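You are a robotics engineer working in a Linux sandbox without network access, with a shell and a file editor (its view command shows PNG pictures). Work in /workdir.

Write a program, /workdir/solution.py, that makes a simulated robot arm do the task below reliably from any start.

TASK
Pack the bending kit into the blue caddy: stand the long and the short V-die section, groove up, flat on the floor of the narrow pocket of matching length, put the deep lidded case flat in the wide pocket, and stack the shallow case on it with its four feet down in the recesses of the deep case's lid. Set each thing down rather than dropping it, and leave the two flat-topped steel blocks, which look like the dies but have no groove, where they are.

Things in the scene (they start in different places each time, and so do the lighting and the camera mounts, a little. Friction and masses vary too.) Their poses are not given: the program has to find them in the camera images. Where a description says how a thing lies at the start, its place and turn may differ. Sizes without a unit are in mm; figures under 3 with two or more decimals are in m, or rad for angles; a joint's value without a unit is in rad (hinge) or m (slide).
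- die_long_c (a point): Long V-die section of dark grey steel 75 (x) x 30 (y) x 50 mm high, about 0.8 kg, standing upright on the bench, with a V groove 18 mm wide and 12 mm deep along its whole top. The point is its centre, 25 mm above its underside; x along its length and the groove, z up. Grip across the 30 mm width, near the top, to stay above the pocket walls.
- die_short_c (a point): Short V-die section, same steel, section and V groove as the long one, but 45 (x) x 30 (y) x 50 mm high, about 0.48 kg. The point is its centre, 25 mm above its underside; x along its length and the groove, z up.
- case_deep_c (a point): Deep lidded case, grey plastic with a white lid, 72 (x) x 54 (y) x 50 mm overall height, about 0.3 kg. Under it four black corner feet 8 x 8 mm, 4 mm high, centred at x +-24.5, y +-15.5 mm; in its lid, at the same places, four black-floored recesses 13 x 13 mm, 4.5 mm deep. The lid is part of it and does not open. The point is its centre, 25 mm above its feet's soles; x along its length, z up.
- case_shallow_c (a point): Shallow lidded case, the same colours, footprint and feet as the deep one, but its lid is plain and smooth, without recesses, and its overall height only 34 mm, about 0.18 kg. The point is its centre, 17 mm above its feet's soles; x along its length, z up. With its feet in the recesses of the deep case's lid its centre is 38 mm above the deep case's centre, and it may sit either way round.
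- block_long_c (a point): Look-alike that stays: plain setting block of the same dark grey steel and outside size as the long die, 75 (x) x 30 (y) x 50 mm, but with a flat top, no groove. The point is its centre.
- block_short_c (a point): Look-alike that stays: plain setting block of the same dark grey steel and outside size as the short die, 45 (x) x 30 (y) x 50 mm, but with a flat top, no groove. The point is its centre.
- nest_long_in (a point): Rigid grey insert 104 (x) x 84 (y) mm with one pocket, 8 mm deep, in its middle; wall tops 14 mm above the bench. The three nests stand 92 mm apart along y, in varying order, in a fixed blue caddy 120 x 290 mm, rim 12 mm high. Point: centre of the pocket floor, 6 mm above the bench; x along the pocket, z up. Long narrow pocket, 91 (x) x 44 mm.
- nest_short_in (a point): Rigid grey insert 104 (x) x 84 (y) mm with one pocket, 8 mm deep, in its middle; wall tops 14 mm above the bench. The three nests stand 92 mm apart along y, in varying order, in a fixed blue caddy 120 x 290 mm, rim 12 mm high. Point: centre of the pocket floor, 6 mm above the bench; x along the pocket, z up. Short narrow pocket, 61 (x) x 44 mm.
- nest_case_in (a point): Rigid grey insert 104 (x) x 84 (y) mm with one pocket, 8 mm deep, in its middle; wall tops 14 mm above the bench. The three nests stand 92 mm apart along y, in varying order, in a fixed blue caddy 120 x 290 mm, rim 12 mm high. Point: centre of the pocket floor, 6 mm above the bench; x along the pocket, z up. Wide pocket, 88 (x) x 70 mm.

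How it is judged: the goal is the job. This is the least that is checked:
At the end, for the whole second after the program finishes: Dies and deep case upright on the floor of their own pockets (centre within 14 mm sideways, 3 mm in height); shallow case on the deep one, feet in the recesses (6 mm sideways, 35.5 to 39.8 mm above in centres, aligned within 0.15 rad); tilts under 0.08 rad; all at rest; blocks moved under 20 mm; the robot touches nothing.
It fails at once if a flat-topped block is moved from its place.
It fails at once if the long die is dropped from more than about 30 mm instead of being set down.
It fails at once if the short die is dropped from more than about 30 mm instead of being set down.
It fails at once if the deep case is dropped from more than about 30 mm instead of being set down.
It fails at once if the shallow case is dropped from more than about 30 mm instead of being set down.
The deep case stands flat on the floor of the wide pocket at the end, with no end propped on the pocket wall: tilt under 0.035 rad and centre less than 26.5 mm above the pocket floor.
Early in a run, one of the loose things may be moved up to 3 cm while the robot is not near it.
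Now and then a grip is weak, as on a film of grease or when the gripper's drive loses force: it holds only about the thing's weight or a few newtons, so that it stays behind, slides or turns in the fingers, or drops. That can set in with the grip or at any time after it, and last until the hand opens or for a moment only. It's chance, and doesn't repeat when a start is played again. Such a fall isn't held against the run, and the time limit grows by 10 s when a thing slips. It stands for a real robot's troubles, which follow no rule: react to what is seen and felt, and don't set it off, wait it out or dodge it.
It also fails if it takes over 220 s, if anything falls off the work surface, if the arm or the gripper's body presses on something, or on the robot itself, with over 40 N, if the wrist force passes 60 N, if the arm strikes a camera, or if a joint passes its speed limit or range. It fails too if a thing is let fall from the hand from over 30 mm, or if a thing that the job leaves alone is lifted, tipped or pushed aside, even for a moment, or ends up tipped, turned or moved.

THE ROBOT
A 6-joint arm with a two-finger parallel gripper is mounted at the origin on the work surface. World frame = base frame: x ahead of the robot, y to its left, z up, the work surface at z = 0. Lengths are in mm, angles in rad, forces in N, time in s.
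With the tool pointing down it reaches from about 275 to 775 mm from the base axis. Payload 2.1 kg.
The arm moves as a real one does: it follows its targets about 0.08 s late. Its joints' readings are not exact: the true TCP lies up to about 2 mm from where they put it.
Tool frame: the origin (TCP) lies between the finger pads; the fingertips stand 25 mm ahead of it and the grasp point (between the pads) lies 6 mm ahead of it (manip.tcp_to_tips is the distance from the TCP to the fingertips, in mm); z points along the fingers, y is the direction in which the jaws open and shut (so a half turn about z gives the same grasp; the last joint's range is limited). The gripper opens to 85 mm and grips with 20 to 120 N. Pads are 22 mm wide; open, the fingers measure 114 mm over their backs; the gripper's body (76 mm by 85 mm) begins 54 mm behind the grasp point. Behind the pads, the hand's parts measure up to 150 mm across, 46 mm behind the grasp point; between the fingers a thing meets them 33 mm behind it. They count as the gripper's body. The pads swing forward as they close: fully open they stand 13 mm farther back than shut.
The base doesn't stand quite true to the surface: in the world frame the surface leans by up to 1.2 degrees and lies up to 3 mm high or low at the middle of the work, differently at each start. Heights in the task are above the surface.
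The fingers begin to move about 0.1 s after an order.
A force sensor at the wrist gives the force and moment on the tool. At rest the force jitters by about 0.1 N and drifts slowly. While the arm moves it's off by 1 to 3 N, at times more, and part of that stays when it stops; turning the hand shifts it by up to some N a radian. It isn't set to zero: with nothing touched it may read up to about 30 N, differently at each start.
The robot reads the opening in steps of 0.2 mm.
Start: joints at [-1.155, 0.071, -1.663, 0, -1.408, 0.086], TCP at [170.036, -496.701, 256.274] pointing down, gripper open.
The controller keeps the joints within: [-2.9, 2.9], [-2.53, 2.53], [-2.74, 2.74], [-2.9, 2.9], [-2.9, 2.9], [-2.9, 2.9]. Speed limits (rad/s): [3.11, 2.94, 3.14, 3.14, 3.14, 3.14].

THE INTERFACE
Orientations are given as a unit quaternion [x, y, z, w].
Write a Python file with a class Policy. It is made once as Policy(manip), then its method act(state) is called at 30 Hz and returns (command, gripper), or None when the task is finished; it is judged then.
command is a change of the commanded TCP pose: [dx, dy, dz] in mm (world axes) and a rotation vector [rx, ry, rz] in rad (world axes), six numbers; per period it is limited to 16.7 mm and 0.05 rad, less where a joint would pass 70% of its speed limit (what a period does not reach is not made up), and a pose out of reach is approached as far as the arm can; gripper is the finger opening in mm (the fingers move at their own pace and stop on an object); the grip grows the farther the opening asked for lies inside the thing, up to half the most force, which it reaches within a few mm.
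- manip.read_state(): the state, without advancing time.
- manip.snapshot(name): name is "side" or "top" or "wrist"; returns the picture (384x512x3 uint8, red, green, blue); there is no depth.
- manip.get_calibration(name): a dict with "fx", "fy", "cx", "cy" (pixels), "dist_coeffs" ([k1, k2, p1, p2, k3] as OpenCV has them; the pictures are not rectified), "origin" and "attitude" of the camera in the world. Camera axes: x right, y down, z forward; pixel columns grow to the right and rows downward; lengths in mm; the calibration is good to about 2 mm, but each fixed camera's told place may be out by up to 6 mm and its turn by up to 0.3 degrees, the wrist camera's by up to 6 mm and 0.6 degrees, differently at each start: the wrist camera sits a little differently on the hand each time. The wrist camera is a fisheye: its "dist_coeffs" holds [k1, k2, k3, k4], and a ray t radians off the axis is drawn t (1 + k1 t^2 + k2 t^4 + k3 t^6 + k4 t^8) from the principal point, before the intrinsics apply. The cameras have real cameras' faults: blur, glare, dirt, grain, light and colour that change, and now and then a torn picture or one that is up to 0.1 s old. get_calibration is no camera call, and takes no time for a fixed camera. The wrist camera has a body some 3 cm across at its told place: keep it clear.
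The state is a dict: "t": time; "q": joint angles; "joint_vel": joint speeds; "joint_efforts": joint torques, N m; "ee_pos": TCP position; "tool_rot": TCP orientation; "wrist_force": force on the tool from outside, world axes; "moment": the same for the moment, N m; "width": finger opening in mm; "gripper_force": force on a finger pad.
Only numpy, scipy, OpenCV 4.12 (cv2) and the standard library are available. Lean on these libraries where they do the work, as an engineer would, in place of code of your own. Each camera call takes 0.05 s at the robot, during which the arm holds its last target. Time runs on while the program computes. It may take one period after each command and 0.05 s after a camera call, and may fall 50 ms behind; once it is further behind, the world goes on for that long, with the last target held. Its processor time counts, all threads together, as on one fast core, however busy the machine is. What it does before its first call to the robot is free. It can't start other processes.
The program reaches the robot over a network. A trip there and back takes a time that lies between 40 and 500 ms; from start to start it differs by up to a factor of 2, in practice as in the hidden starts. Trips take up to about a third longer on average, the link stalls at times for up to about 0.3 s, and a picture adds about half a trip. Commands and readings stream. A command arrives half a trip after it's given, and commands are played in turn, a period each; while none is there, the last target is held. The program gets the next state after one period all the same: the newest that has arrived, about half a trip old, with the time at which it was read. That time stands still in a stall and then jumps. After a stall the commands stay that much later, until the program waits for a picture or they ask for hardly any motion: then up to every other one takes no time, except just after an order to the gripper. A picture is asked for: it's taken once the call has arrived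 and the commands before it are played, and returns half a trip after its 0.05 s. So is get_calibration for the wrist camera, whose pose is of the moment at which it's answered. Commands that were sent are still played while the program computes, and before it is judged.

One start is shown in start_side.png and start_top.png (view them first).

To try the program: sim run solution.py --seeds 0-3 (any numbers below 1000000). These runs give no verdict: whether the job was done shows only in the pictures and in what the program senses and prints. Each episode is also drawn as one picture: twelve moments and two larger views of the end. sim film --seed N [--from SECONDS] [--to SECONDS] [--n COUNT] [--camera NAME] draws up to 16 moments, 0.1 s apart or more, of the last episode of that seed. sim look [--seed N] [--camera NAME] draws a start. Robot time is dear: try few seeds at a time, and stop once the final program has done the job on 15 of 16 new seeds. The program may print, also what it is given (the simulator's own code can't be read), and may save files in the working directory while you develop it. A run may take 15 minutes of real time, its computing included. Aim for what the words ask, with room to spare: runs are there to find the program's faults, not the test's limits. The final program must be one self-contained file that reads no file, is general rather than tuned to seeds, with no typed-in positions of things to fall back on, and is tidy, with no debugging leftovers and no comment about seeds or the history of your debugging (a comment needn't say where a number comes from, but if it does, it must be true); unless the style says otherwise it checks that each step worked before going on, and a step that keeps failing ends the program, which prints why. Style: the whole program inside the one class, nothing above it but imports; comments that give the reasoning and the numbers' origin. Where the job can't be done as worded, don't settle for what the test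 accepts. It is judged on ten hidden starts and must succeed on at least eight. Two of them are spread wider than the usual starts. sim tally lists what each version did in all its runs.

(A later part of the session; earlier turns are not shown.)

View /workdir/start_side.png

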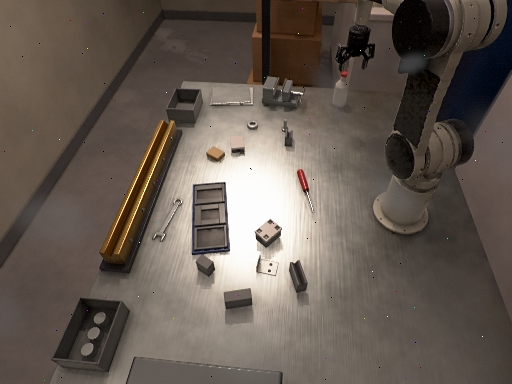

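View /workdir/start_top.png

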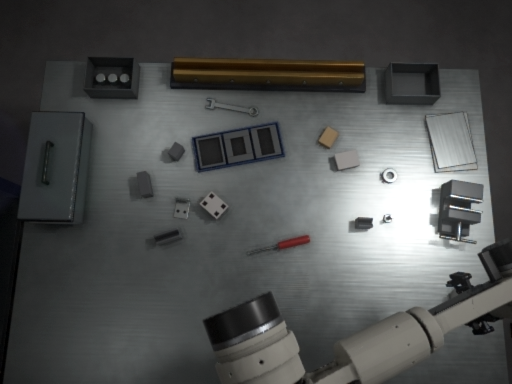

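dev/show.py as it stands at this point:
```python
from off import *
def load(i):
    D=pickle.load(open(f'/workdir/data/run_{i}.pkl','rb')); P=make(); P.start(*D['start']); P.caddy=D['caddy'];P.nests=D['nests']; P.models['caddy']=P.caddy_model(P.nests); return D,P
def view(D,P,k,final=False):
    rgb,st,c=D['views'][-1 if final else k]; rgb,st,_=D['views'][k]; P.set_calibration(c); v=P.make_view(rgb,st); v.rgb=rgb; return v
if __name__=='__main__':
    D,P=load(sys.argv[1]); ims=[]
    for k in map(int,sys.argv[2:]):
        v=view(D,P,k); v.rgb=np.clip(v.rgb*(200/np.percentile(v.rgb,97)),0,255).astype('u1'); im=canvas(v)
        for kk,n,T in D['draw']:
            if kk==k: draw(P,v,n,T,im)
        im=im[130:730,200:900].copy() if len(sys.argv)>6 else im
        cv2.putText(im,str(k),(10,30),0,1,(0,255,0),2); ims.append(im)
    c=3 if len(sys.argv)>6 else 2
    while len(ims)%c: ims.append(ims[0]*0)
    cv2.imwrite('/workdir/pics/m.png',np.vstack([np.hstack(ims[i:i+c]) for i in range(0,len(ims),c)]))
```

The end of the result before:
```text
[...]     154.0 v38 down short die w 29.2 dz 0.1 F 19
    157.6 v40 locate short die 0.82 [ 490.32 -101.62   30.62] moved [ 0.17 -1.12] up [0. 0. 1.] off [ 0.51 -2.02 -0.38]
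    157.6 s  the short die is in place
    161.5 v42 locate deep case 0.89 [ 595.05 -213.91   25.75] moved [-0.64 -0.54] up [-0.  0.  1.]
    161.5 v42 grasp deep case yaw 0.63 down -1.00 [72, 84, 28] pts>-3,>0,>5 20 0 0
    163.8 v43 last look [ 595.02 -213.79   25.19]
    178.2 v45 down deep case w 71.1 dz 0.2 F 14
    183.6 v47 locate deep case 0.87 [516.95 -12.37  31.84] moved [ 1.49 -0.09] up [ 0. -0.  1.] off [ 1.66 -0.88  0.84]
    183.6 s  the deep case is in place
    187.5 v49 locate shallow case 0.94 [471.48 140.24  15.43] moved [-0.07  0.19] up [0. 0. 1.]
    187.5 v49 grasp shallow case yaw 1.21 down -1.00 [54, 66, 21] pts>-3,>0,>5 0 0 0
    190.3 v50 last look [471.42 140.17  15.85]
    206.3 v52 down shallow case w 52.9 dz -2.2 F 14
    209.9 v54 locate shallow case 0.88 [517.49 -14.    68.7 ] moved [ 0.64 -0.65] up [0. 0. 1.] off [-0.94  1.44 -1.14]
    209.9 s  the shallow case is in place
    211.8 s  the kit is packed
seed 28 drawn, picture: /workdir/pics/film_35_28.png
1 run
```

```bash
cd /workdir && cat dev/trace.py; python3 dev/trace.py 27 161 185 6 | cut -c1-170
```

View /workdir/pics/film_35_28.png

```text
from off import *
D=pickle.load(open(f'/workdir/data/run_{sys.argv[1]}.pkl','rb')); a,b=map(float,sys.argv[2:4]); n=int(sys.argv[4]) if len(sys.argv)>4 else 1
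for st,T,o in [l for l in D['log'] if a<=l[0]['t']<=b][::n]: print('%.2f'%st['t'],st['ee_pos'],T[:3,3],st['wrist_force'],st['moment'],'%.1f %.1f %.1f'%(o,st['width'],st['gripper_force']))
161.01 [480.35  71.97 138.71] [467.65  97.08 166.32] [-24.52  16.21  -3.77] [-0.08 -0.01  0.51] 85.0 85.1 0.0
162.06 [467.56  96.83 166.01] [470.25  92.02 160.22] [-24.8   15.35  -2.92] [-0.08 -0.01  0.52] 85.0 85.1 0.0
162.25 [467.56  96.83 166.01] [480.38  72.35 136.49] [-24.99  15.56  -3.23] [-0.08 -0.03  0.51] 85.0 85.1 0.0
162.46 [467.57  96.7  165.92] [491.14  51.44 111.27] [-24.9   15.71  -3.3 ] [-0.05 -0.01  0.52] 85.0 85.1 0.0
162.58 [470.51  92.87 161.55] [495.06  43.81 102.07] [-24.48  15.79  -2.54] [-0.03 -0.    0.52] 85.0 85.1 0.0
162.82 [480.17  73.26 137.72] [495.06  43.81 102.07] [-24.27  16.55  -4.24] [-0.07 -0.04  0.54] 85.0 85.1 0.0
163.74 [495.06  43.8  102.08] [495.06  43.81 102.07] [-24.7   15.24  -3.02] [-0.05 -0.01  0.54] 66.0 85.1 0.0
163.99 [495.07  43.8  102.09] [495.09  43.8  102.07] [-24.87  15.28  -3.05] [-0.07 -0.03  0.53] 66.0 85.1 0.0
164.62 [495.07  43.8  102.09] [495.19  43.71  97.48] [-24.93  15.01  -3.07] [-0.06 -0.02  0.53] 66.0 66.0 0.0
164.84 [495.07  43.8  102.09] [495.3   43.54  79.03] [-24.96  15.63  -2.8 ] [-0.07 -0.03  0.51] 66.0 66.0 0.0
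165.01 [495.32  43.89 102.31] [495.44  43.33  57.54] [-25.17  15.29  -2.9 ] [-0.09 -0.01  0.55] 66.0 66.0 0.0
165.19 [496.68  44.29  99.15] [495.51  43.22  45.18] [-25.05  16.61  -2.22] [-0.07 -0.02  0.55] 66.0 66.0 0.0
165.43 [495.49  43.63  75.22] [495.51  43.21  44.86] [-25.02  16.63  -3.8 ] [-0.07 -0.02  0.54] 66.0 66.0 0.0
165.62 [495.05  43.32  54.6 ] [495.51  43.21  44.86] [-24.75  16.52  -3.52] [-0.08 -0.03  0.56] 44.0 66.0 0.0
166.34 [495.75  43.25  45.13] [495.51  43.21  44.86] [-24.56  15.76  -2.56] [ 0.   -0.02  0.52] 44.0 53.1 62.9
166.56 [495.75  43.25  45.14] [495.48  43.26  49.38] [-24.2   15.87  -2.55] [-0.01 -0.05  0.52] 44.0 53.1 62.9
166.68 [495.75  43.24  45.13] [495.43  43.34  56.63] [-24.42  15.69  -1.73] [-0.   -0.05  0.53] 44.0 53.1 63.0
166.91 [495.75  43.24  45.12] [495.43  43.34  56.86] [-24.34  15.85  -0.99] [ 0.02 -0.04  0.54] 44.0 53.1 63.1
167.12 [494.36  42.96  48.94] [495.43  43.35  57.38] [-25.39  15.53  -5.81] [-0.07  0.    0.54] 44.0 53.1 63.2
168.12 [495.44  43.25  56.86] [495.29  43.55  76.21] [-24.95  15.38  -5.41] [-0.06 -0.01  0.53] 44.0 53.1 63.2
168.22 [495.44  43.27  56.87] [495.1   43.84 103.57] [-24.79  15.32  -5.53] [-0.08 -0.01  0.52] 44.0 53.1 63.2
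168.43 [495.14  43.27  56.97] [495.3   43.77 114.43] [-25.15  15.61  -5.95] [-0.06 -0.03  0.54] 44.0 53.1 63.2
168.72 [495.89  43.76  86.05] [507.41  35.99 114.6 ] [-24.89  15.13  -5.25] [-0.06 -0.07  0.5 ] 44.0 53.1 63.2
168.88 [495.42  43.93 105.93] [533.5   19.22 114.97] [-26.44  15.35  -4.6 ] [-0.07 -0.03  0.52] 44.0 53.1 63.2
169.12 [497.11  43.48 115.54] [568.16  -3.06 115.45] [-24.99  15.22  -5.71] [-0.02  0.06  0.55] 44.0 53.1 63.2
169.23 [504.28  38.91 115.29] [605.98 -27.37 115.97] [-25.17  16.72  -5.35] [-0.03  0.04  0.59] 44.0 53.1 63.2
169.50 [531.58  20.42 114.31] [641.54 -50.23 116.47] [-26.42  15.13  -5.8 ] [-0.04  0.14  0.74] 44.0 53.1 63.2
169.67 [559.03   3.89 116.24] [669.44 -68.16 116.85] [-25.42  17.11  -4.86] [-0.1  -0.02  0.86] 44.0 53.1 63.2
169.91 [604.12 -25.82 115.8 ] [684.25 -77.68 117.06] [-25.75  14.25  -5.03] [-0.14 -0.05  0.97] 44.0 53.1 63.2
170.09 [637.09 -47.12 115.97] [685.39 -78.46 110.41] [-26.15  18.63  -6.02] [-0.14 -0.09  1.03] 44.0 53.1 63.2
170.31 [668.15 -67.23 115.88] [685.54 -78.69  88.93] [-23.98  16.41  -4.12] [-0.18 -0.12  1.04] 44.0 53.1 63.2
170.52 [683.88 -77.48 115.51] [685.61 -78.79  79.08] [-24.88  16.04  -6.97] [-0.2  -0.14  1.01] 44.0 53.1 63.3
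170.68 [685.81 -78.28 113.73] [685.61 -78.79  79.08] [-24.29  15.38  -5.39] [-0.16 -0.09  1.  ] 44.0 53.1 63.2
171.56 [685.39 -78.7   78.83] [685.63 -78.81  77.07] [-25.08  16.24  -5.42] [-0.17 -0.07  1.01] 44.0 53.1 63.2
171.90 [685.52 -78.72  78.95] [685.7  -78.92  67.03] [-25.21  16.35  -5.82] [-0.17 -0.08  0.99] 44.0 53.1 63.2
172.08 [685.56 -78.72  78.99] [685.73 -78.97  62.06] [-25.39  16.31  -5.79] [-0.16 -0.09  1.03] 44.0 53.1 63.2
172.29 [686.93 -78.84  77.37] [685.73 -78.97  61.97] [-24.75  16.25  -5.62] [-0.15 -0.11  1.01] 44.0 53.1 63.2
172.50 [685.73 -78.94  64.77] [685.73 -78.97  61.88] [-25.42  16.13  -5.37] [-0.18 -0.09  0.99] 44.0 53.1 63.2
172.71 [685.53 -79.01  61.47] [685.75 -79.    59.78] [-25.21  16.28  -5.07] [-0.16 -0.11  1.02] 44.0 53.1 63.2
172.87 [685.57 -79.01  61.46] [685.75 -79.    59.25] [-25.24  16.34  -5.5 ] [-0.17 -0.08  1.01] 44.0 53.1 63.2
173.06 [685.77 -79.02  61.63] [685.75 -79.    59.16] [-25.31  16.2   -5.41] [-0.16 -0.08  1.  ] 44.0 53.1 63.2
173.30 [686.01 -79.03  60.2 ] [685.76 -79.01  58.11] [-24.88  15.79  -5.4 ] [-0.18 -0.1   1.  ] 44.0 53.1 63.2
173.32 [685.94 -79.02  59.95] [685.76 -79.02  57.72] [-25.27  16.12  -6.02] [-0.15 -0.08  1.01] 44.0 53.1 63.2
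173.63 [685.79 -79.01  59.3 ] [685.77 -79.02  57.11] [-25.1   16.35  -5.24] [-0.15 -0.09  1.01] 44.0 53.1 63.2
173.90 [685.87 -79.02  58.94] [685.77 -79.03  56.78] [-25.    15.78  -5.03] [-0.17 -0.1   1.  ] 44.0 53.1 63.2
174.09 [685.67 -79.01  57.44] [685.78 -79.04  55.36] [-25.26  16.21  -5.09] [-0.16 -0.09  1.01] 44.0 53.1 63.2
174.27 [685.73 -79.01  57.05] [685.78 -79.04  55.15] [-25.46  15.91  -5.08] [-0.16 -0.09  1.01] 44.0 53.1 63.2
174.47 [685.88 -79.01  56.72] [685.78 -79.05  54.93] [-25.42  16.22  -5.13] [-0.17 -0.08  1.01] 44.0 53.1 63.2
174.68 [685.68 -79.    55.15] [685.79 -79.06  54.18] [-25.39  16.47  -5.65] [-0.15 -0.07  1.01] 44.0 53.1 63.2
174.88 [685.76 -79.07  55.1 ] [685.79 -79.06  54.06] [-25.2   16.12  -5.24] [-0.16 -0.08  1.02] 44.0 53.1 63.2
175.09 [685.84 -79.08  54.84] [685.79 -79.06  53.89] [-25.3   15.84  -5.52] [-0.16 -0.09  1.01] 44.0 53.1 63.2
175.30 [685.72 -79.07  54.05] [685.8  -79.07  53.09] [-26.09  15.76  -4.76] [-0.16 -0.03  1.02] 44.0 53.1 63.2
175.47 [685.76 -79.07  54.05] [685.8  -79.07  53.  ] [-25.76  15.83  -4.92] [-0.18 -0.05  1.01] 44.0 53.1 63.2
175.71 [685.85 -79.07  53.97] [685.8  -79.07  52.92] [-28.04  16.39   2.9 ] [-0.08  0.32  0.99] 44.0 53.1 64.0
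176.33 [685.97 -79.12  53.95] [685.79 -79.06  53.35] [-28.44  17.16   4.89] [-0.1   0.45  0.94] 66.0 53.1 64.2
176.51 [685.97 -79.12  53.95] [685.79 -79.06  53.35] [-28.45  17.14   5.01] [-0.07  0.45  0.96] 66.0 53.1 64.2
177.22 [685.97 -79.12  53.39] [685.72 -78.95  64.2 ] [-25.36  16.11  -3.15] [-0.17 -0.09  1.02] 66.0 66.0 0.0
177.43 [685.9  -79.12  53.33] [685.53 -78.66  91.54] [-25.6   16.17  -3.33] [-0.17 -0.08  1.02] 66.0 66.0 0.0
177.63 [685.9  -79.12  53.33] [685.39 -78.46 110.37] [-25.63  15.93  -3.38] [-0.18 -0.07  1.02] 66.0 66.0 0.0
177.83 [684.3  -79.08  64.87] [685.54 -78.75 110.88] [-23.99  15.77  -3.51] [-0.17 -0.06  0.99] 85.0 66.0 0.0
178.02 [685.91 -79.19  93.45] [685.54 -78.75 110.88] [-24.71  16.96  -2.35] [-0.18 -0.09  1.  ] 85.0 66.0 0.0
179.00 [685.51 -78.67 110.84] [679.87 -79.81 116.56] [-25.25  16.42  -3.12] [-0.17 -0.07  0.98] 85.0 85.1 0.0
179.18 [685.52 -78.66 110.84] [657.83 -83.95 138.6 ] [-24.9   16.43  -3.05] [-0.15 -0.06  1.01] 85.0 85.1 0.0
179.40 [685.52 -78.72 110.85] [634.41 -88.36 162.05] [-25.2   16.32  -2.8 ] [-0.17 -0.06  1.02] 85.0 85.1 0.0
179.55 [681.44 -78.84 112.92] [625.87 -89.96 170.59] [-24.69  16.35  -3.8 ] [-0.13 -0.13  0.99] 85.0 85.1 0.0
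179.78 [657.82 -83.36 138.3 ] [625.87 -89.96 170.59] [-24.99  16.74  -3.75] [-0.19 -0.08  1.  ] 85.0 85.1 0.0
180.87 [625.79 -90.02 170.11] [623.71 -94.52 171.06] [-25.26  16.24  -2.98] [-0.16 -0.08  1.01] 85.0 85.1 0.0
181.00 [625.79 -90.03 170.17] [ 608.24 -127.13  174.45] [-25.27  15.87  -3.32] [-0.17 -0.08  1.02] 85.0 85.1 0.0
181.21 [625.85 -90.03 170.49] [ 582.05 -182.34  180.18] [-24.93  16.11  -2.95] [-0.16 -0.07  1.  ] 85.0 85.1 0.0
181.47 [623.05 -94.87 170.63] [ 550.09 -249.73  187.18] [-24.73  18.26  -3.24] [-0.1  -0.11  1.  ] 85.0 85.1 0.0
181.60 [ 613.59 -114.39  172.67] [ 517.3  -318.85  194.36] [-25.45  16.92  -2.28] [-0.13 -0.1   0.99] 85.0 85.1 0.0
181.85 [ 583.29 -179.71  180.24] [ 488.63 -379.28  200.64] [-24.    17.53  -1.96] [-0.16 -0.1   0.98] 85.0 85.1 0.0
182.06 [ 549.99 -249.98  187.91] [ 469.04 -420.58  204.93] [-25.13  17.7   -1.57] [-0.17 -0.12  0.98] 85.0 85.1 0.0
182.18 [ 528.5  -293.54  192.  ] [ 463.22 -432.86  206.2 ] [-26.38  14.18  -4.42] [-0.17 -0.1   0.97] 85.0 85.1 0.0
182.42 [ 492.94 -368.46  200.4 ] [ 463.22 -432.86  206.2 ] [-24.93  14.26  -3.62] [-0.21 -0.06  0.94] 85.0 85.1 0.0
183.45 [ 463.59 -432.41  206.24] [ 465.69 -429.24  206.18] [-25.21  16.31  -2.92] [-0.17 -0.11  0.93] 85.0 85.1 0.0
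183.56 [ 463.6  -432.41  206.21] [ 479.54 -408.92  206.06] [-25.07  16.42  -3.06] [-0.17 -0.1   0.93] 85.0 85.1 0.0
183.85 [ 463.62 -432.41  206.19] [ 492.07 -390.55  205.96] [-25.31  16.4   -2.55] [-0.17 -0.09  0.93] 85.0 85.1 0.0
184.04 [ 468.87 -424.57  205.63] [ 493.22 -388.86  205.95] [-26.02  15.31  -2.27] [-0.21 -0.08  0.92] 85.0 85.1 0.0
184.22 [ 482.46 -404.73  206.05] [ 493.22 -388.86  205.95] [-24.79  15.02  -2.86] [-0.18 -0.11  0.92] 85.0 85.1 0.0
```

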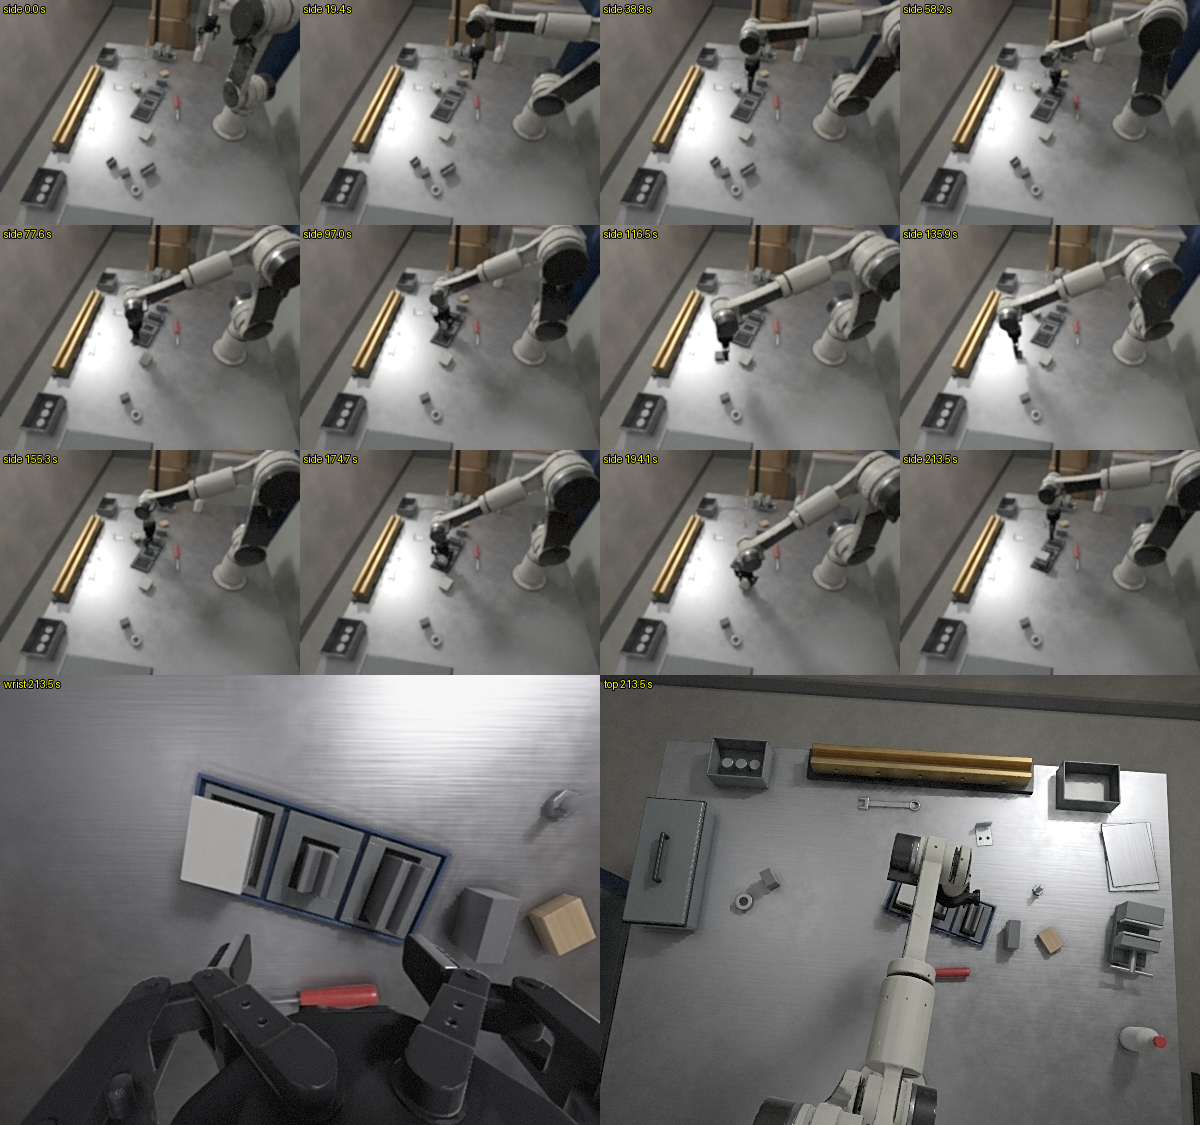

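```bash
cd /workdir && md5sum solution.py && sim run solution.py --seeds 100-103
```

```text
990a7280ca99256003d17e9e549b379a  solution.py
seed 100: ran (128.64 s, 8.29 s of it while the program computed)
  peaks (forces smoothed over 0.04 s; joint_speed as a share of its limit): {'wrist_N': 14.44, 'joint_speed': 0.6}
  printed:
     56.3 s  the long die is in place
     78.8 s  the short die is in place
    101.5 s  the deep case is in place
    125.4 s  the shallow case is in place
    127.2 s  the kit is packed
seed 101: ran (131.48 s, 7.92 s of it while the program computed)
  peaks (forces smoothed over 0.04 s; joint_speed as a share of its limit): {'wrist_N': 15.76, 'joint_speed': 0.58}
  printed:
     57.8 s  the long die is in place
     80.6 s  the short die is in place
    102.2 s  the deep case is in place
    128.3 s  the shallow case is in place
    130.0 s  the kit is packed
seed 102: ran (166.29 s, 8.68 s of it while the program computed)
  peaks (forces smoothed over 0.04 s; joint_speed as a share of its limit): {'wrist_N': 12.47, 'joint_speed': 0.59}
  printed:
     53.0 s  the long die was not held firmly and was put back
     88.9 s  the long die is in place
    114.9 s  the short die is in place
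    137.7 s  the deep case is in place
    163.0 s  the shallow case is in place
    164.8 s  the kit is packed
seed 103: ran (137.36 s, 8.03 s of it while the program computed)
  peaks (forces smoothed over 0.04 s; joint_speed as a share of its limit): {'wrist_N': 12.19, 'joint_speed': 0.53}
  printed:
     58.9 s  the long die is in place
     84.7 s  the short die is in place
    106.4 s  the deep case is in place
    133.9 s  the shallow case is in place
    135.9 s  the kit is packed
seed 100 drawn, picture: /workdir/pics/film_39_100.png
seed 101 drawn, picture: /workdir/pics/film_39_101.png
seed 102 drawn, picture: /workdir/pics/film_39_102.png
seed 103 drawn, picture: /workdir/pics/film_39_103.png
4 run
```

```bash
cd /workdir && cat > dev/ends.py <<'E'
import sys,glob,cv2,numpy as np
rows=[]
for s in sys.argv[1:]:
    f=sorted(glob.glob(f'/workdir/pics/film_*_{s}.png'),key=lambda p:int(p.split('_')[-2]))[-1]
    im=cv2.imread(f); e=np.hstack([im[675:,:],cv2.resize(im[:225,:300],(600,450))]); cv2.putText(e,s,(10,60),0,1,(0,255,0),2); rows.append(e)
cv2.imwrite('/workdir/pics/m.png',np.vstack(rows))
E
python3 dev/ends.py 100 101 102 103
```

View /workdir/pics/m.png

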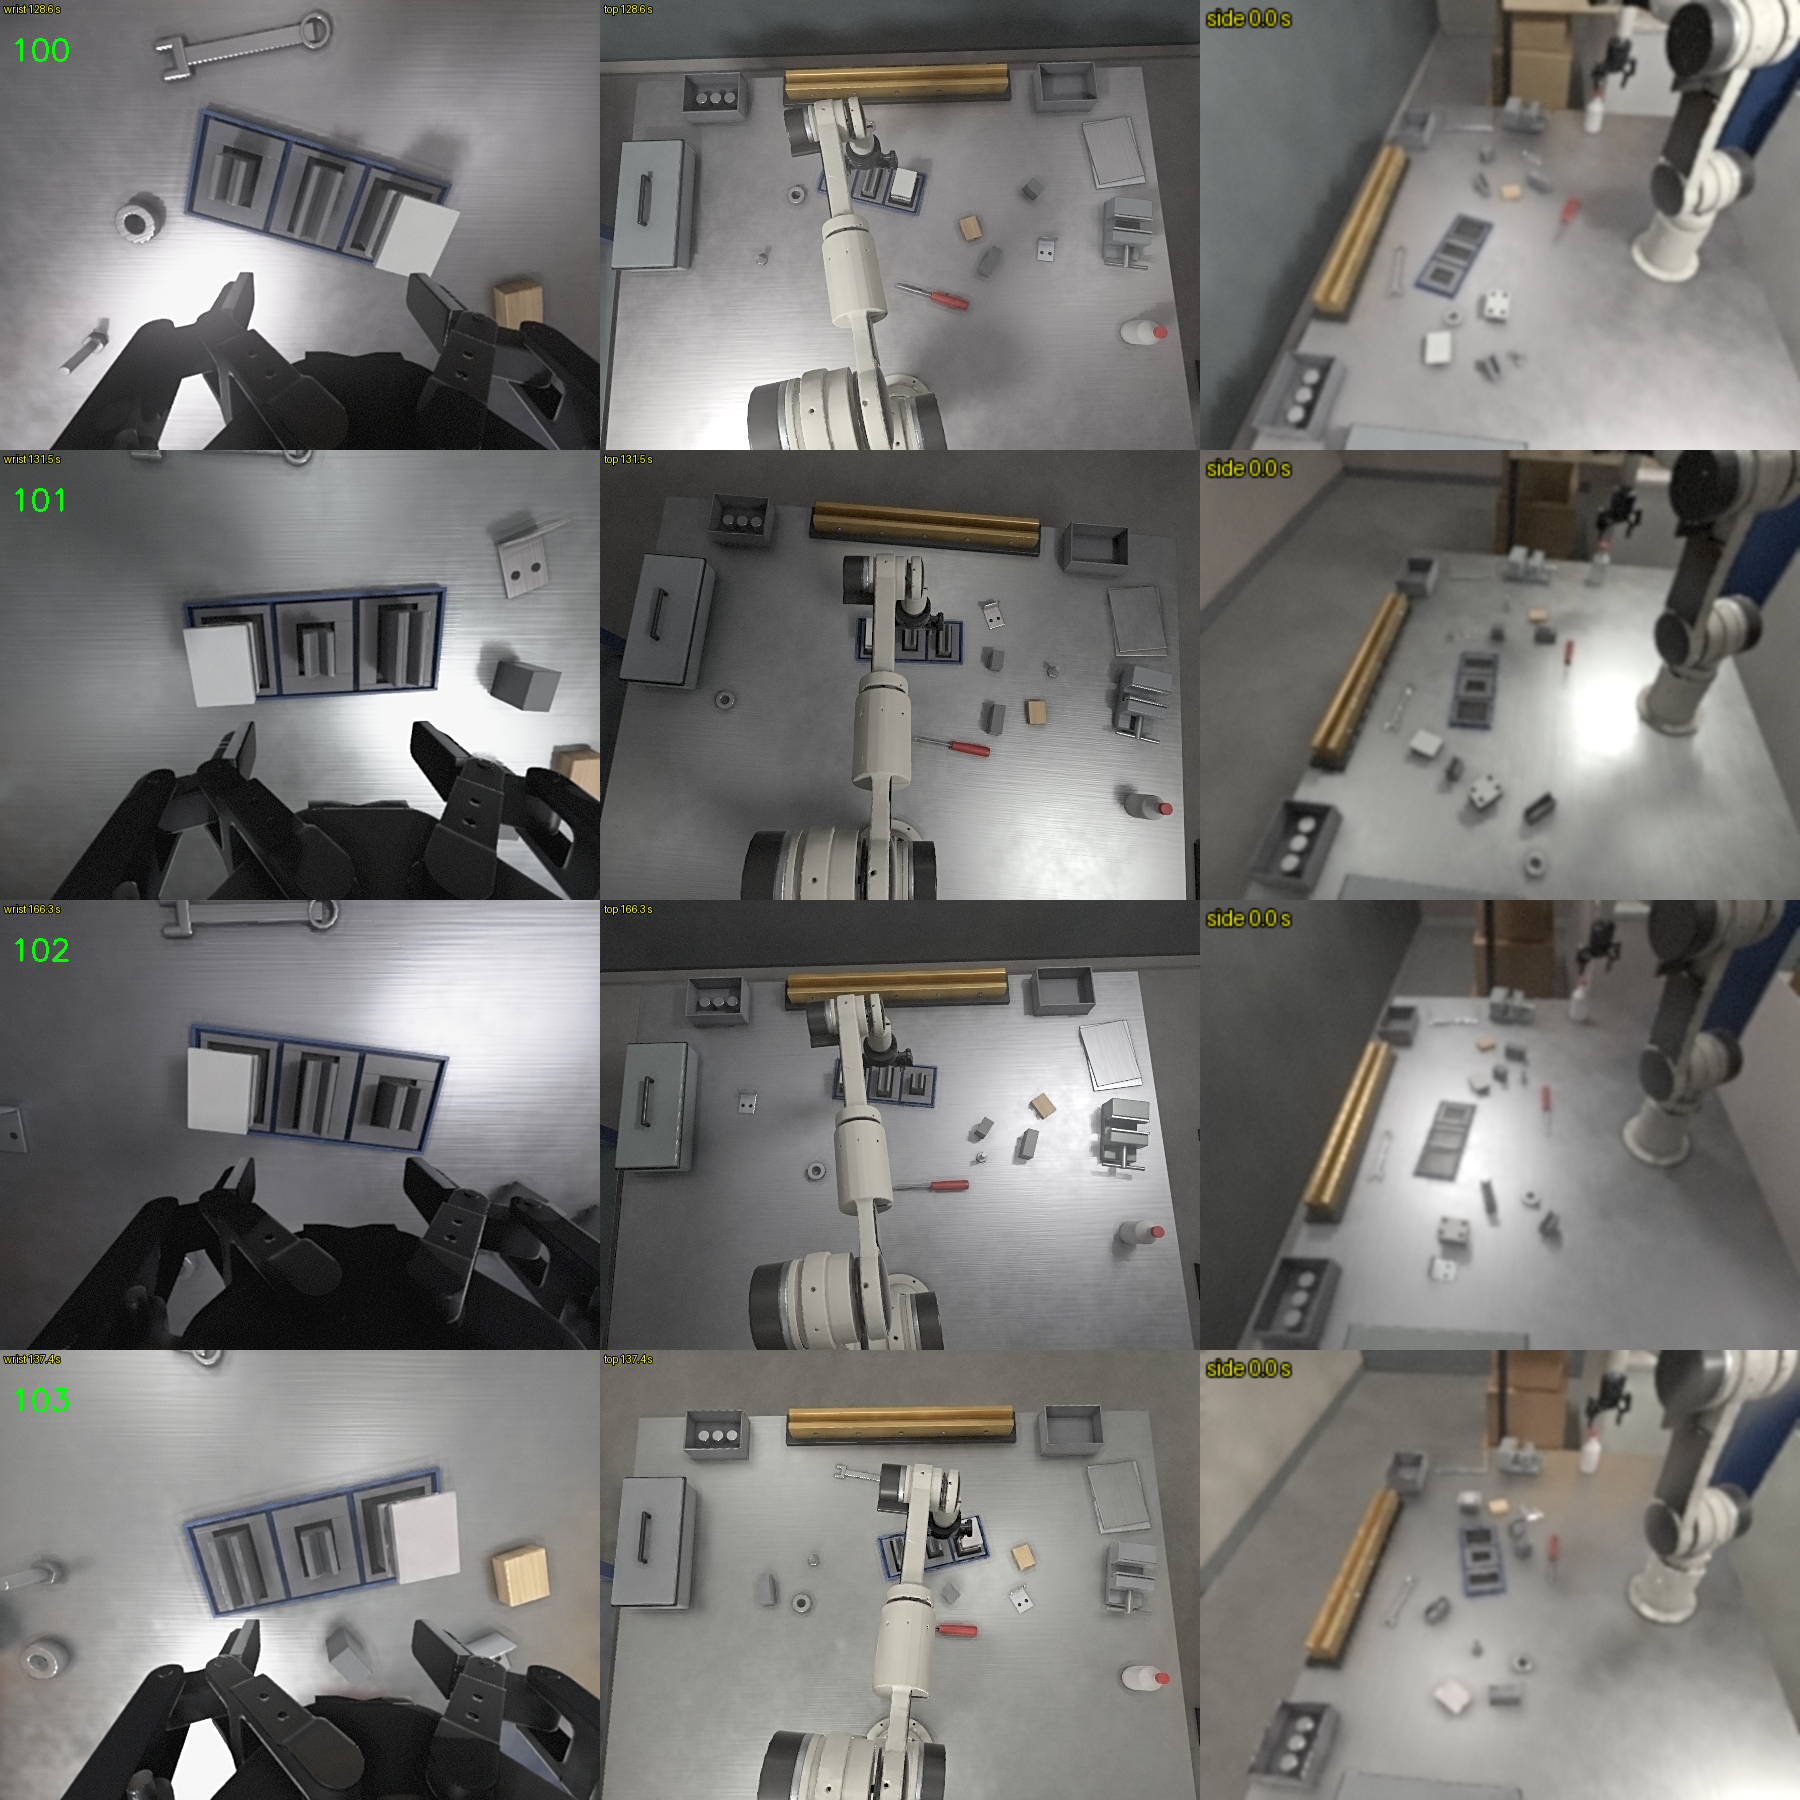

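```bash
cd /workdir && sim film --seed 102 --from 42 --to 78 --n 16 --camera wrist; sim run solution.py --seeds 104-107; python3 dev/ends.py 104 105 106 107
```

```text
picture: /workdir/pics/part_2_102.png
seed 104: ran (144.59 s, 9.29 s of it while the program computed)
  peaks (forces smoothed over 0.04 s; joint_speed as a share of its limit): {'wrist_N': 13.38, 'joint_speed': 0.59}
  printed:
     62.6 s  the long die is in place
     87.3 s  the short die is in place
    114.0 s  the deep case is in place
    141.2 s  the shallow case is in place
    143.1 s  the kit is packed
seed 105: ran (146.41 s, 8.16 s of it while the program computed)
  peaks (forces smoothed over 0.04 s; joint_speed as a share of its limit): {'wrist_N': 10.51, 'joint_speed': 0.58}
  printed:
     55.3 s  the long die is in place
     69.3 s  the short die was not held firmly and was put back
     83.7 s  the short die has shifted in the fingers; allowing for it
     93.1 s  the short die is in place
    117.4 s  the deep case is in place
    143.5 s  the shallow case is in place
    145.0 s  the kit is packed
seed 106: ran (131.55 s, 8.78 s of it while the program computed)
  peaks (forces smoothed over 0.04 s; joint_speed as a share of its limit): {'wrist_N': 16.6, 'joint_speed': 0.6}
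  printed:
     57.8 s  the long die is in place
     81.2 s  the short die is in place
    105.4 s  the deep case is in place
    128.5 s  the shallow case is in place
    130.1 s  the kit is packed
seed 107: ran (150.21 s, 8.42 s of it while the program computed)
  peaks (forces smoothed over 0.04 s; joint_speed as a share of its limit): {'wrist_N': 11.54, 'joint_speed': 0.59}
  printed:
     76.2 s  the long die is in place
     99.0 s  the short die is in place
    119.9 s  the deep case is in place
    146.8 s  the shallow case is in place
    148.7 s  the kit is packed
seed 104 drawn, picture: /workdir/pics/film_43_104.png
seed 105 drawn, picture: /workdir/pics/film_43_105.png
seed 106 drawn, picture: /workdir/pics/film_43_106.png
seed 107 drawn, picture: /workdir/pics/film_43_107.png
4 run
```

View /workdir/pics/part_2_102.png

View /workdir/pics/m.png

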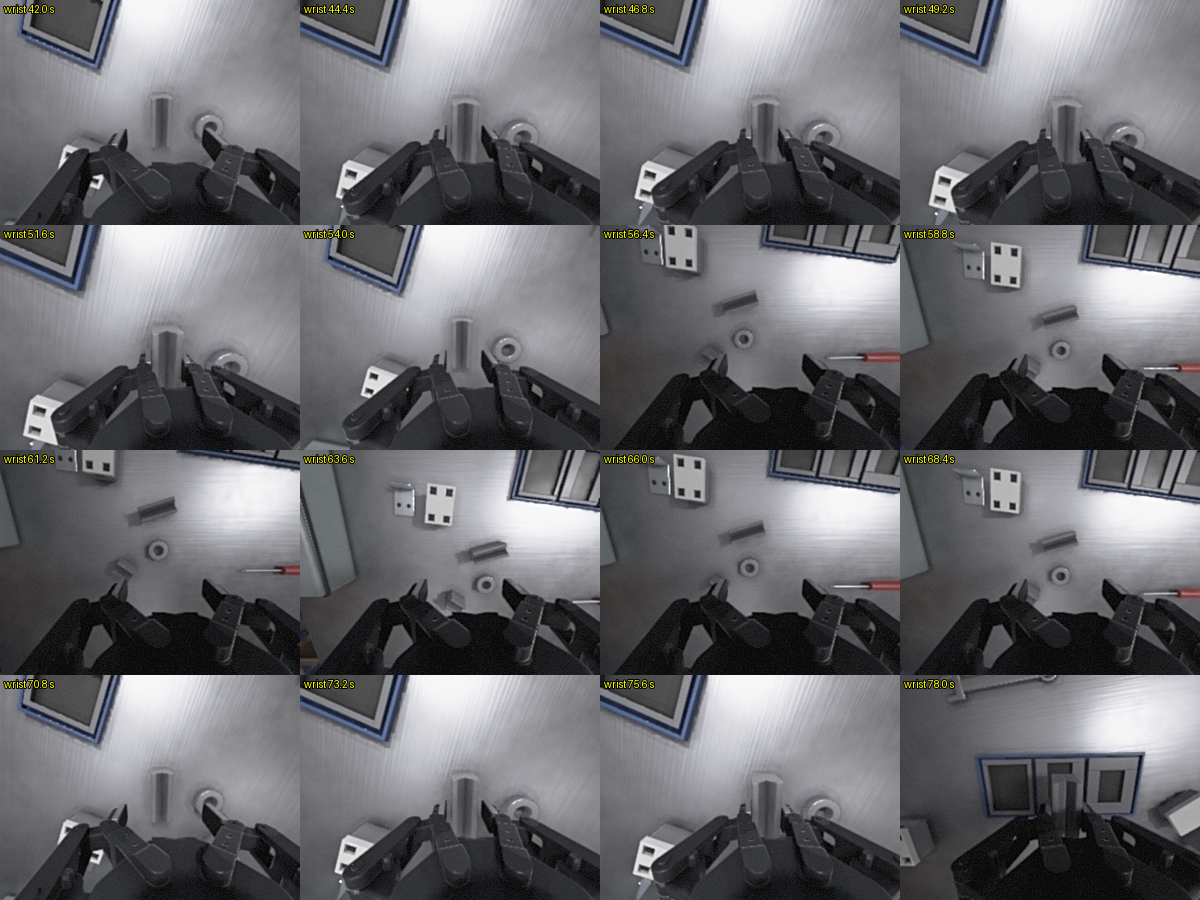

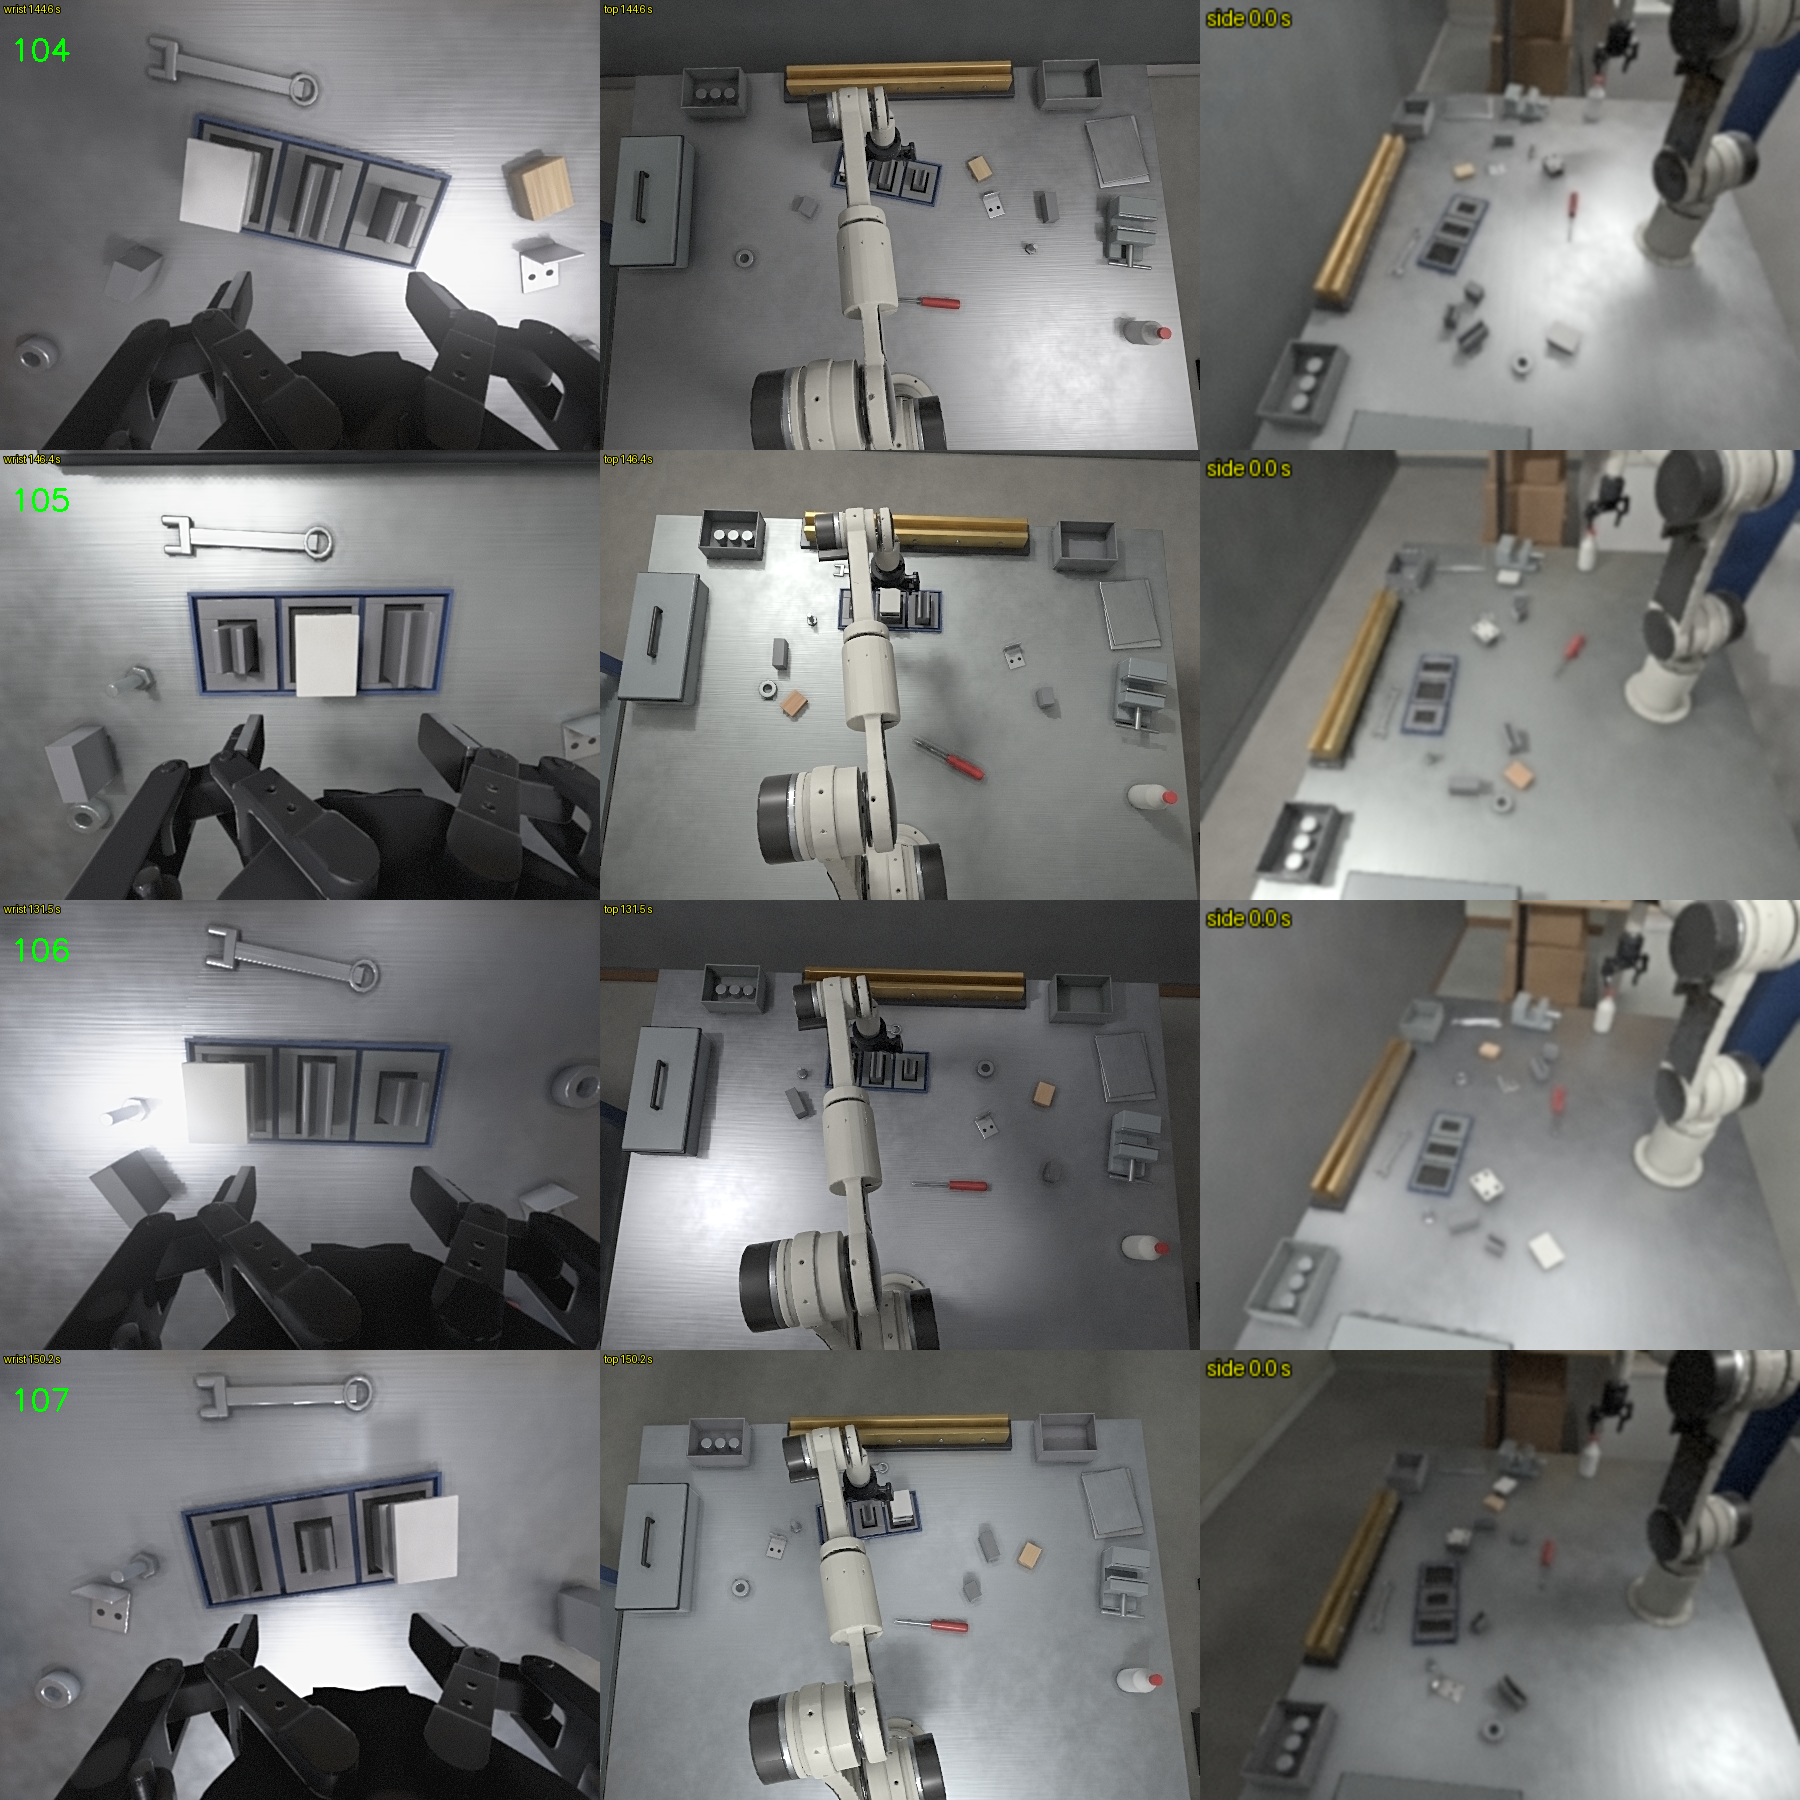

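```bash
cd /workdir && sim film --seed 107 --from 26 --to 62 --n 16 --camera wrist
```

View /workdir/pics/part_3_107.png

```text
picture: /workdir/pics/part_3_107.png
```

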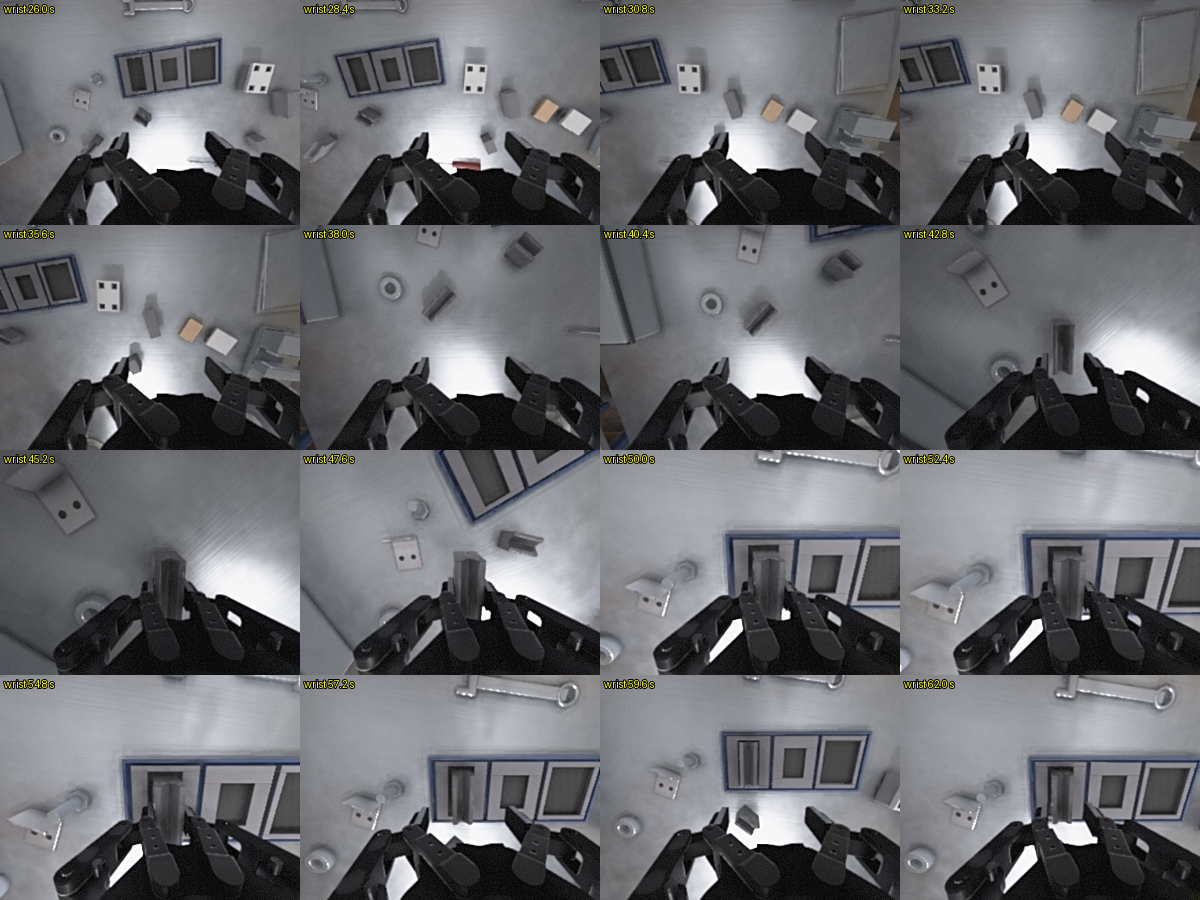

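```bash
cd /workdir && cat solution.py dev/tail.py > dev/dbg.py; sim run dev/dbg.py --seeds 102 | cut -c1-190;  sim run dev/dbg.py --seeds 107 | cut -c1-190
```

```text
seed 102: ran (138.57 s, 8.14 s of it while the program computed)
  peaks (forces smoothed over 0.04 s; joint_speed as a share of its limit): {'wrist_N': 13.1, 'joint_speed': 0.59}
  printed:
    RUN 29
     31.2 v11 parts {'caddy': 0.91, 'deep case': 0.58, 'shallow case': 0.62, 'long die': 0.66, 'long block': 0.71, 'short die': 0.65, 'short block': 0.63} [ 2.31  2.16 -4.81]
     40.4 v13 locate long die 0.70 [457.37 221.17  25.72] moved [-0.28  0.14] up [ 0. -0.  1.]
     40.4 v13 grasp long die yaw -1.29 down -1.00 [30, 42, 28] pts>-3,>0,>5 0 0 0
     43.2 v14 last look [457.25 221.21  25.6 ]
     56.9 v16 down long die w 29.0 dz 0.8 F 15
     60.4 v18 locate long die 0.72 [617.76  22.47  30.6 ] moved [-0.05 -0.17] up [-0.  0.  1.] off [ 0.28 -0.29 -0.4 ]
     60.4 s  the long die is in place
     64.7 v20 locate short die 0.68 [323.97 295.73  22.63] moved [-0.49  0.27] up [ 0. -0.  1.]
     64.7 v20 grasp short die yaw 0.96 down -1.00 [30, 42, 28] pts>-3,>0,>5 0 0 0
     67.2 v21 last look [324.06 295.71  23.05]
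     83.0 v23 down short die w 29.2 dz -1.6 F 13
     86.6 v25 locate short die 0.81 [607.02 -69.61  30.33] moved [ 0.3  -0.86] up [-0. -0.  1.] off [ 0.66 -1.   -0.67]
     86.6 s  the short die is in place
     91.0 v27 locate deep case 0.88 [556.01 329.55  25.99] moved [ 0.71 -0.73] up [-0. -0.  1.]
     91.0 v27 grasp deep case yaw -0.12 down -1.00 [54, 66, 28] pts>-3,>0,>5 6 5 4
     93.0 v28 last look [555.98 329.56  26.04]
    106.4 v30 down deep case w 52.9 dz 1.0 F 15
    110.0 v32 locate deep case 0.81 [628.58 113.46  31.95] moved [-0.09 -0.51] up [ 0. -0.  1.] off [ 0.12 -0.66  0.95]
    110.0 s  the deep case is in place
    114.1 v34 locate shallow case 0.88 [ 540.96 -204.54   14.97] moved [-0.49 -0.29] up [-0.  0.  1.]
    114.1 v34 grasp shallow case yaw -1.03 down -1.00 [54, 66, 21] pts>-3,>0,>5 76 7 5
    116.7 v35 last look [ 541.04 -204.25   16.04]
    131.7 v37 down shallow case w 52.7 dz -2.6 F 8
    135.2 v39 locate shallow case 0.81 [628.58 112.97  68.6 ] moved [-0.46 -0.39] up [-0.  0.  1.] off [-0.06  0.49 -1.35]
    135.2 s  the shallow case is in place
    137.0 s  the kit is packed
seed 102 drawn, picture: /workdir/pics/film_44_102.png
1 run
seed 107: ran (133.04 s, 7.64 s of it while the program computed)
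  peaks (forces smoothed over 0.04 s; joint_speed as a share of its limit): {'wrist_N': 10.24, 'joint_speed': 0.59}
  printed:
    RUN 30
     30.2 v11 parts {'caddy': 0.91, 'deep case': 0.81, 'shallow case': 0.77, 'long die': 0.67, 'long block': 0.65, 'short block': 0.64, 'short die': 0.62} [-1.43 -1.38 -1.81]
     39.2 v13 locate long die 0.78 [410.21 316.88  23.73] moved [-0.24  0.18] up [0. 0. 1.]
     39.2 v13 grasp long die yaw -0.78 down -1.00 [30, 42, 28] pts>-3,>0,>5 11 9 2
     41.4 v14 last look [409.95 317.    23.59]
     55.2 v16 down long die w 29.2 dz -1.7 F 16
     58.4 v18 locate long die 0.67 [631.6  163.27  30.6 ] moved [-0.05 -0.14] up [0. 0. 1.] off [ 0.2  -0.35 -0.4 ]
     58.4 s  the long die is in place
     62.1 v20 locate short die 0.73 [511.91 148.8   23.3 ] moved [-0.28  0.29] up [ 0. -0.  1.]
     62.1 v20 grasp short die yaw 0.98 down -1.00 [30, 42, 28] pts>-3,>0,>5 0 0 0
     64.5 v21 last look [512.06 148.68  23.27]
     78.2 v23 down short die w 29.2 dz -1.9 F 14
     81.4 v25 locate short die 0.66 [644.8   71.86  29.36] moved [ 0.06 -0.47] up [-0. -0.  1.] off [ 0.26 -0.7  -1.64]
     81.4 s  the short die is in place
     85.2 v27 locate deep case 0.90 [ 620.72 -155.96   25.34] moved [-0.41 -0.56] up [ 0. -0.  1.]
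     85.2 v27 grasp deep case yaw -0.06 down -1.00 [54, 66, 28] pts>-3,>0,>5 1 1 0
     87.1 v28 last look [ 620.73 -155.92   25.21]
     99.3 v30 down deep case w 53.1 dz -0.0 F 13
    102.7 v32 locate deep case 0.82 [658.09 -19.26  31.68] moved [ 0.36 -0.53] up [-0.  0.  1.] off [ 0.45 -0.79  0.68]
    102.7 s  the deep case is in place
    107.1 v34 locate shallow case 0.90 [ 495.97 -465.33   16.41] moved [-0.57  0.12] up [-0. -0.  1.]
    107.1 v34 grasp shallow case yaw 1.06 down -0.94 [54, 66, 17.15] pts>-3,>0,>5 0 0 0
    109.5 v35 last look [ 496.02 -465.4    16.31]
    125.8 v37 down shallow case w 52.7 dz -1.9 F 11
    129.5 v39 locate shallow case 0.81 [659.36 -20.02  67.94] moved [ 0.4  -0.54] up [ 0. -0.  1.] off [-1.15  0.93 -1.75]
    129.5 s  the shallow case is in place
    131.5 s  the kit is packed
seed 107 drawn, picture: /workdir/pics/film_45_107.png
1 run
```

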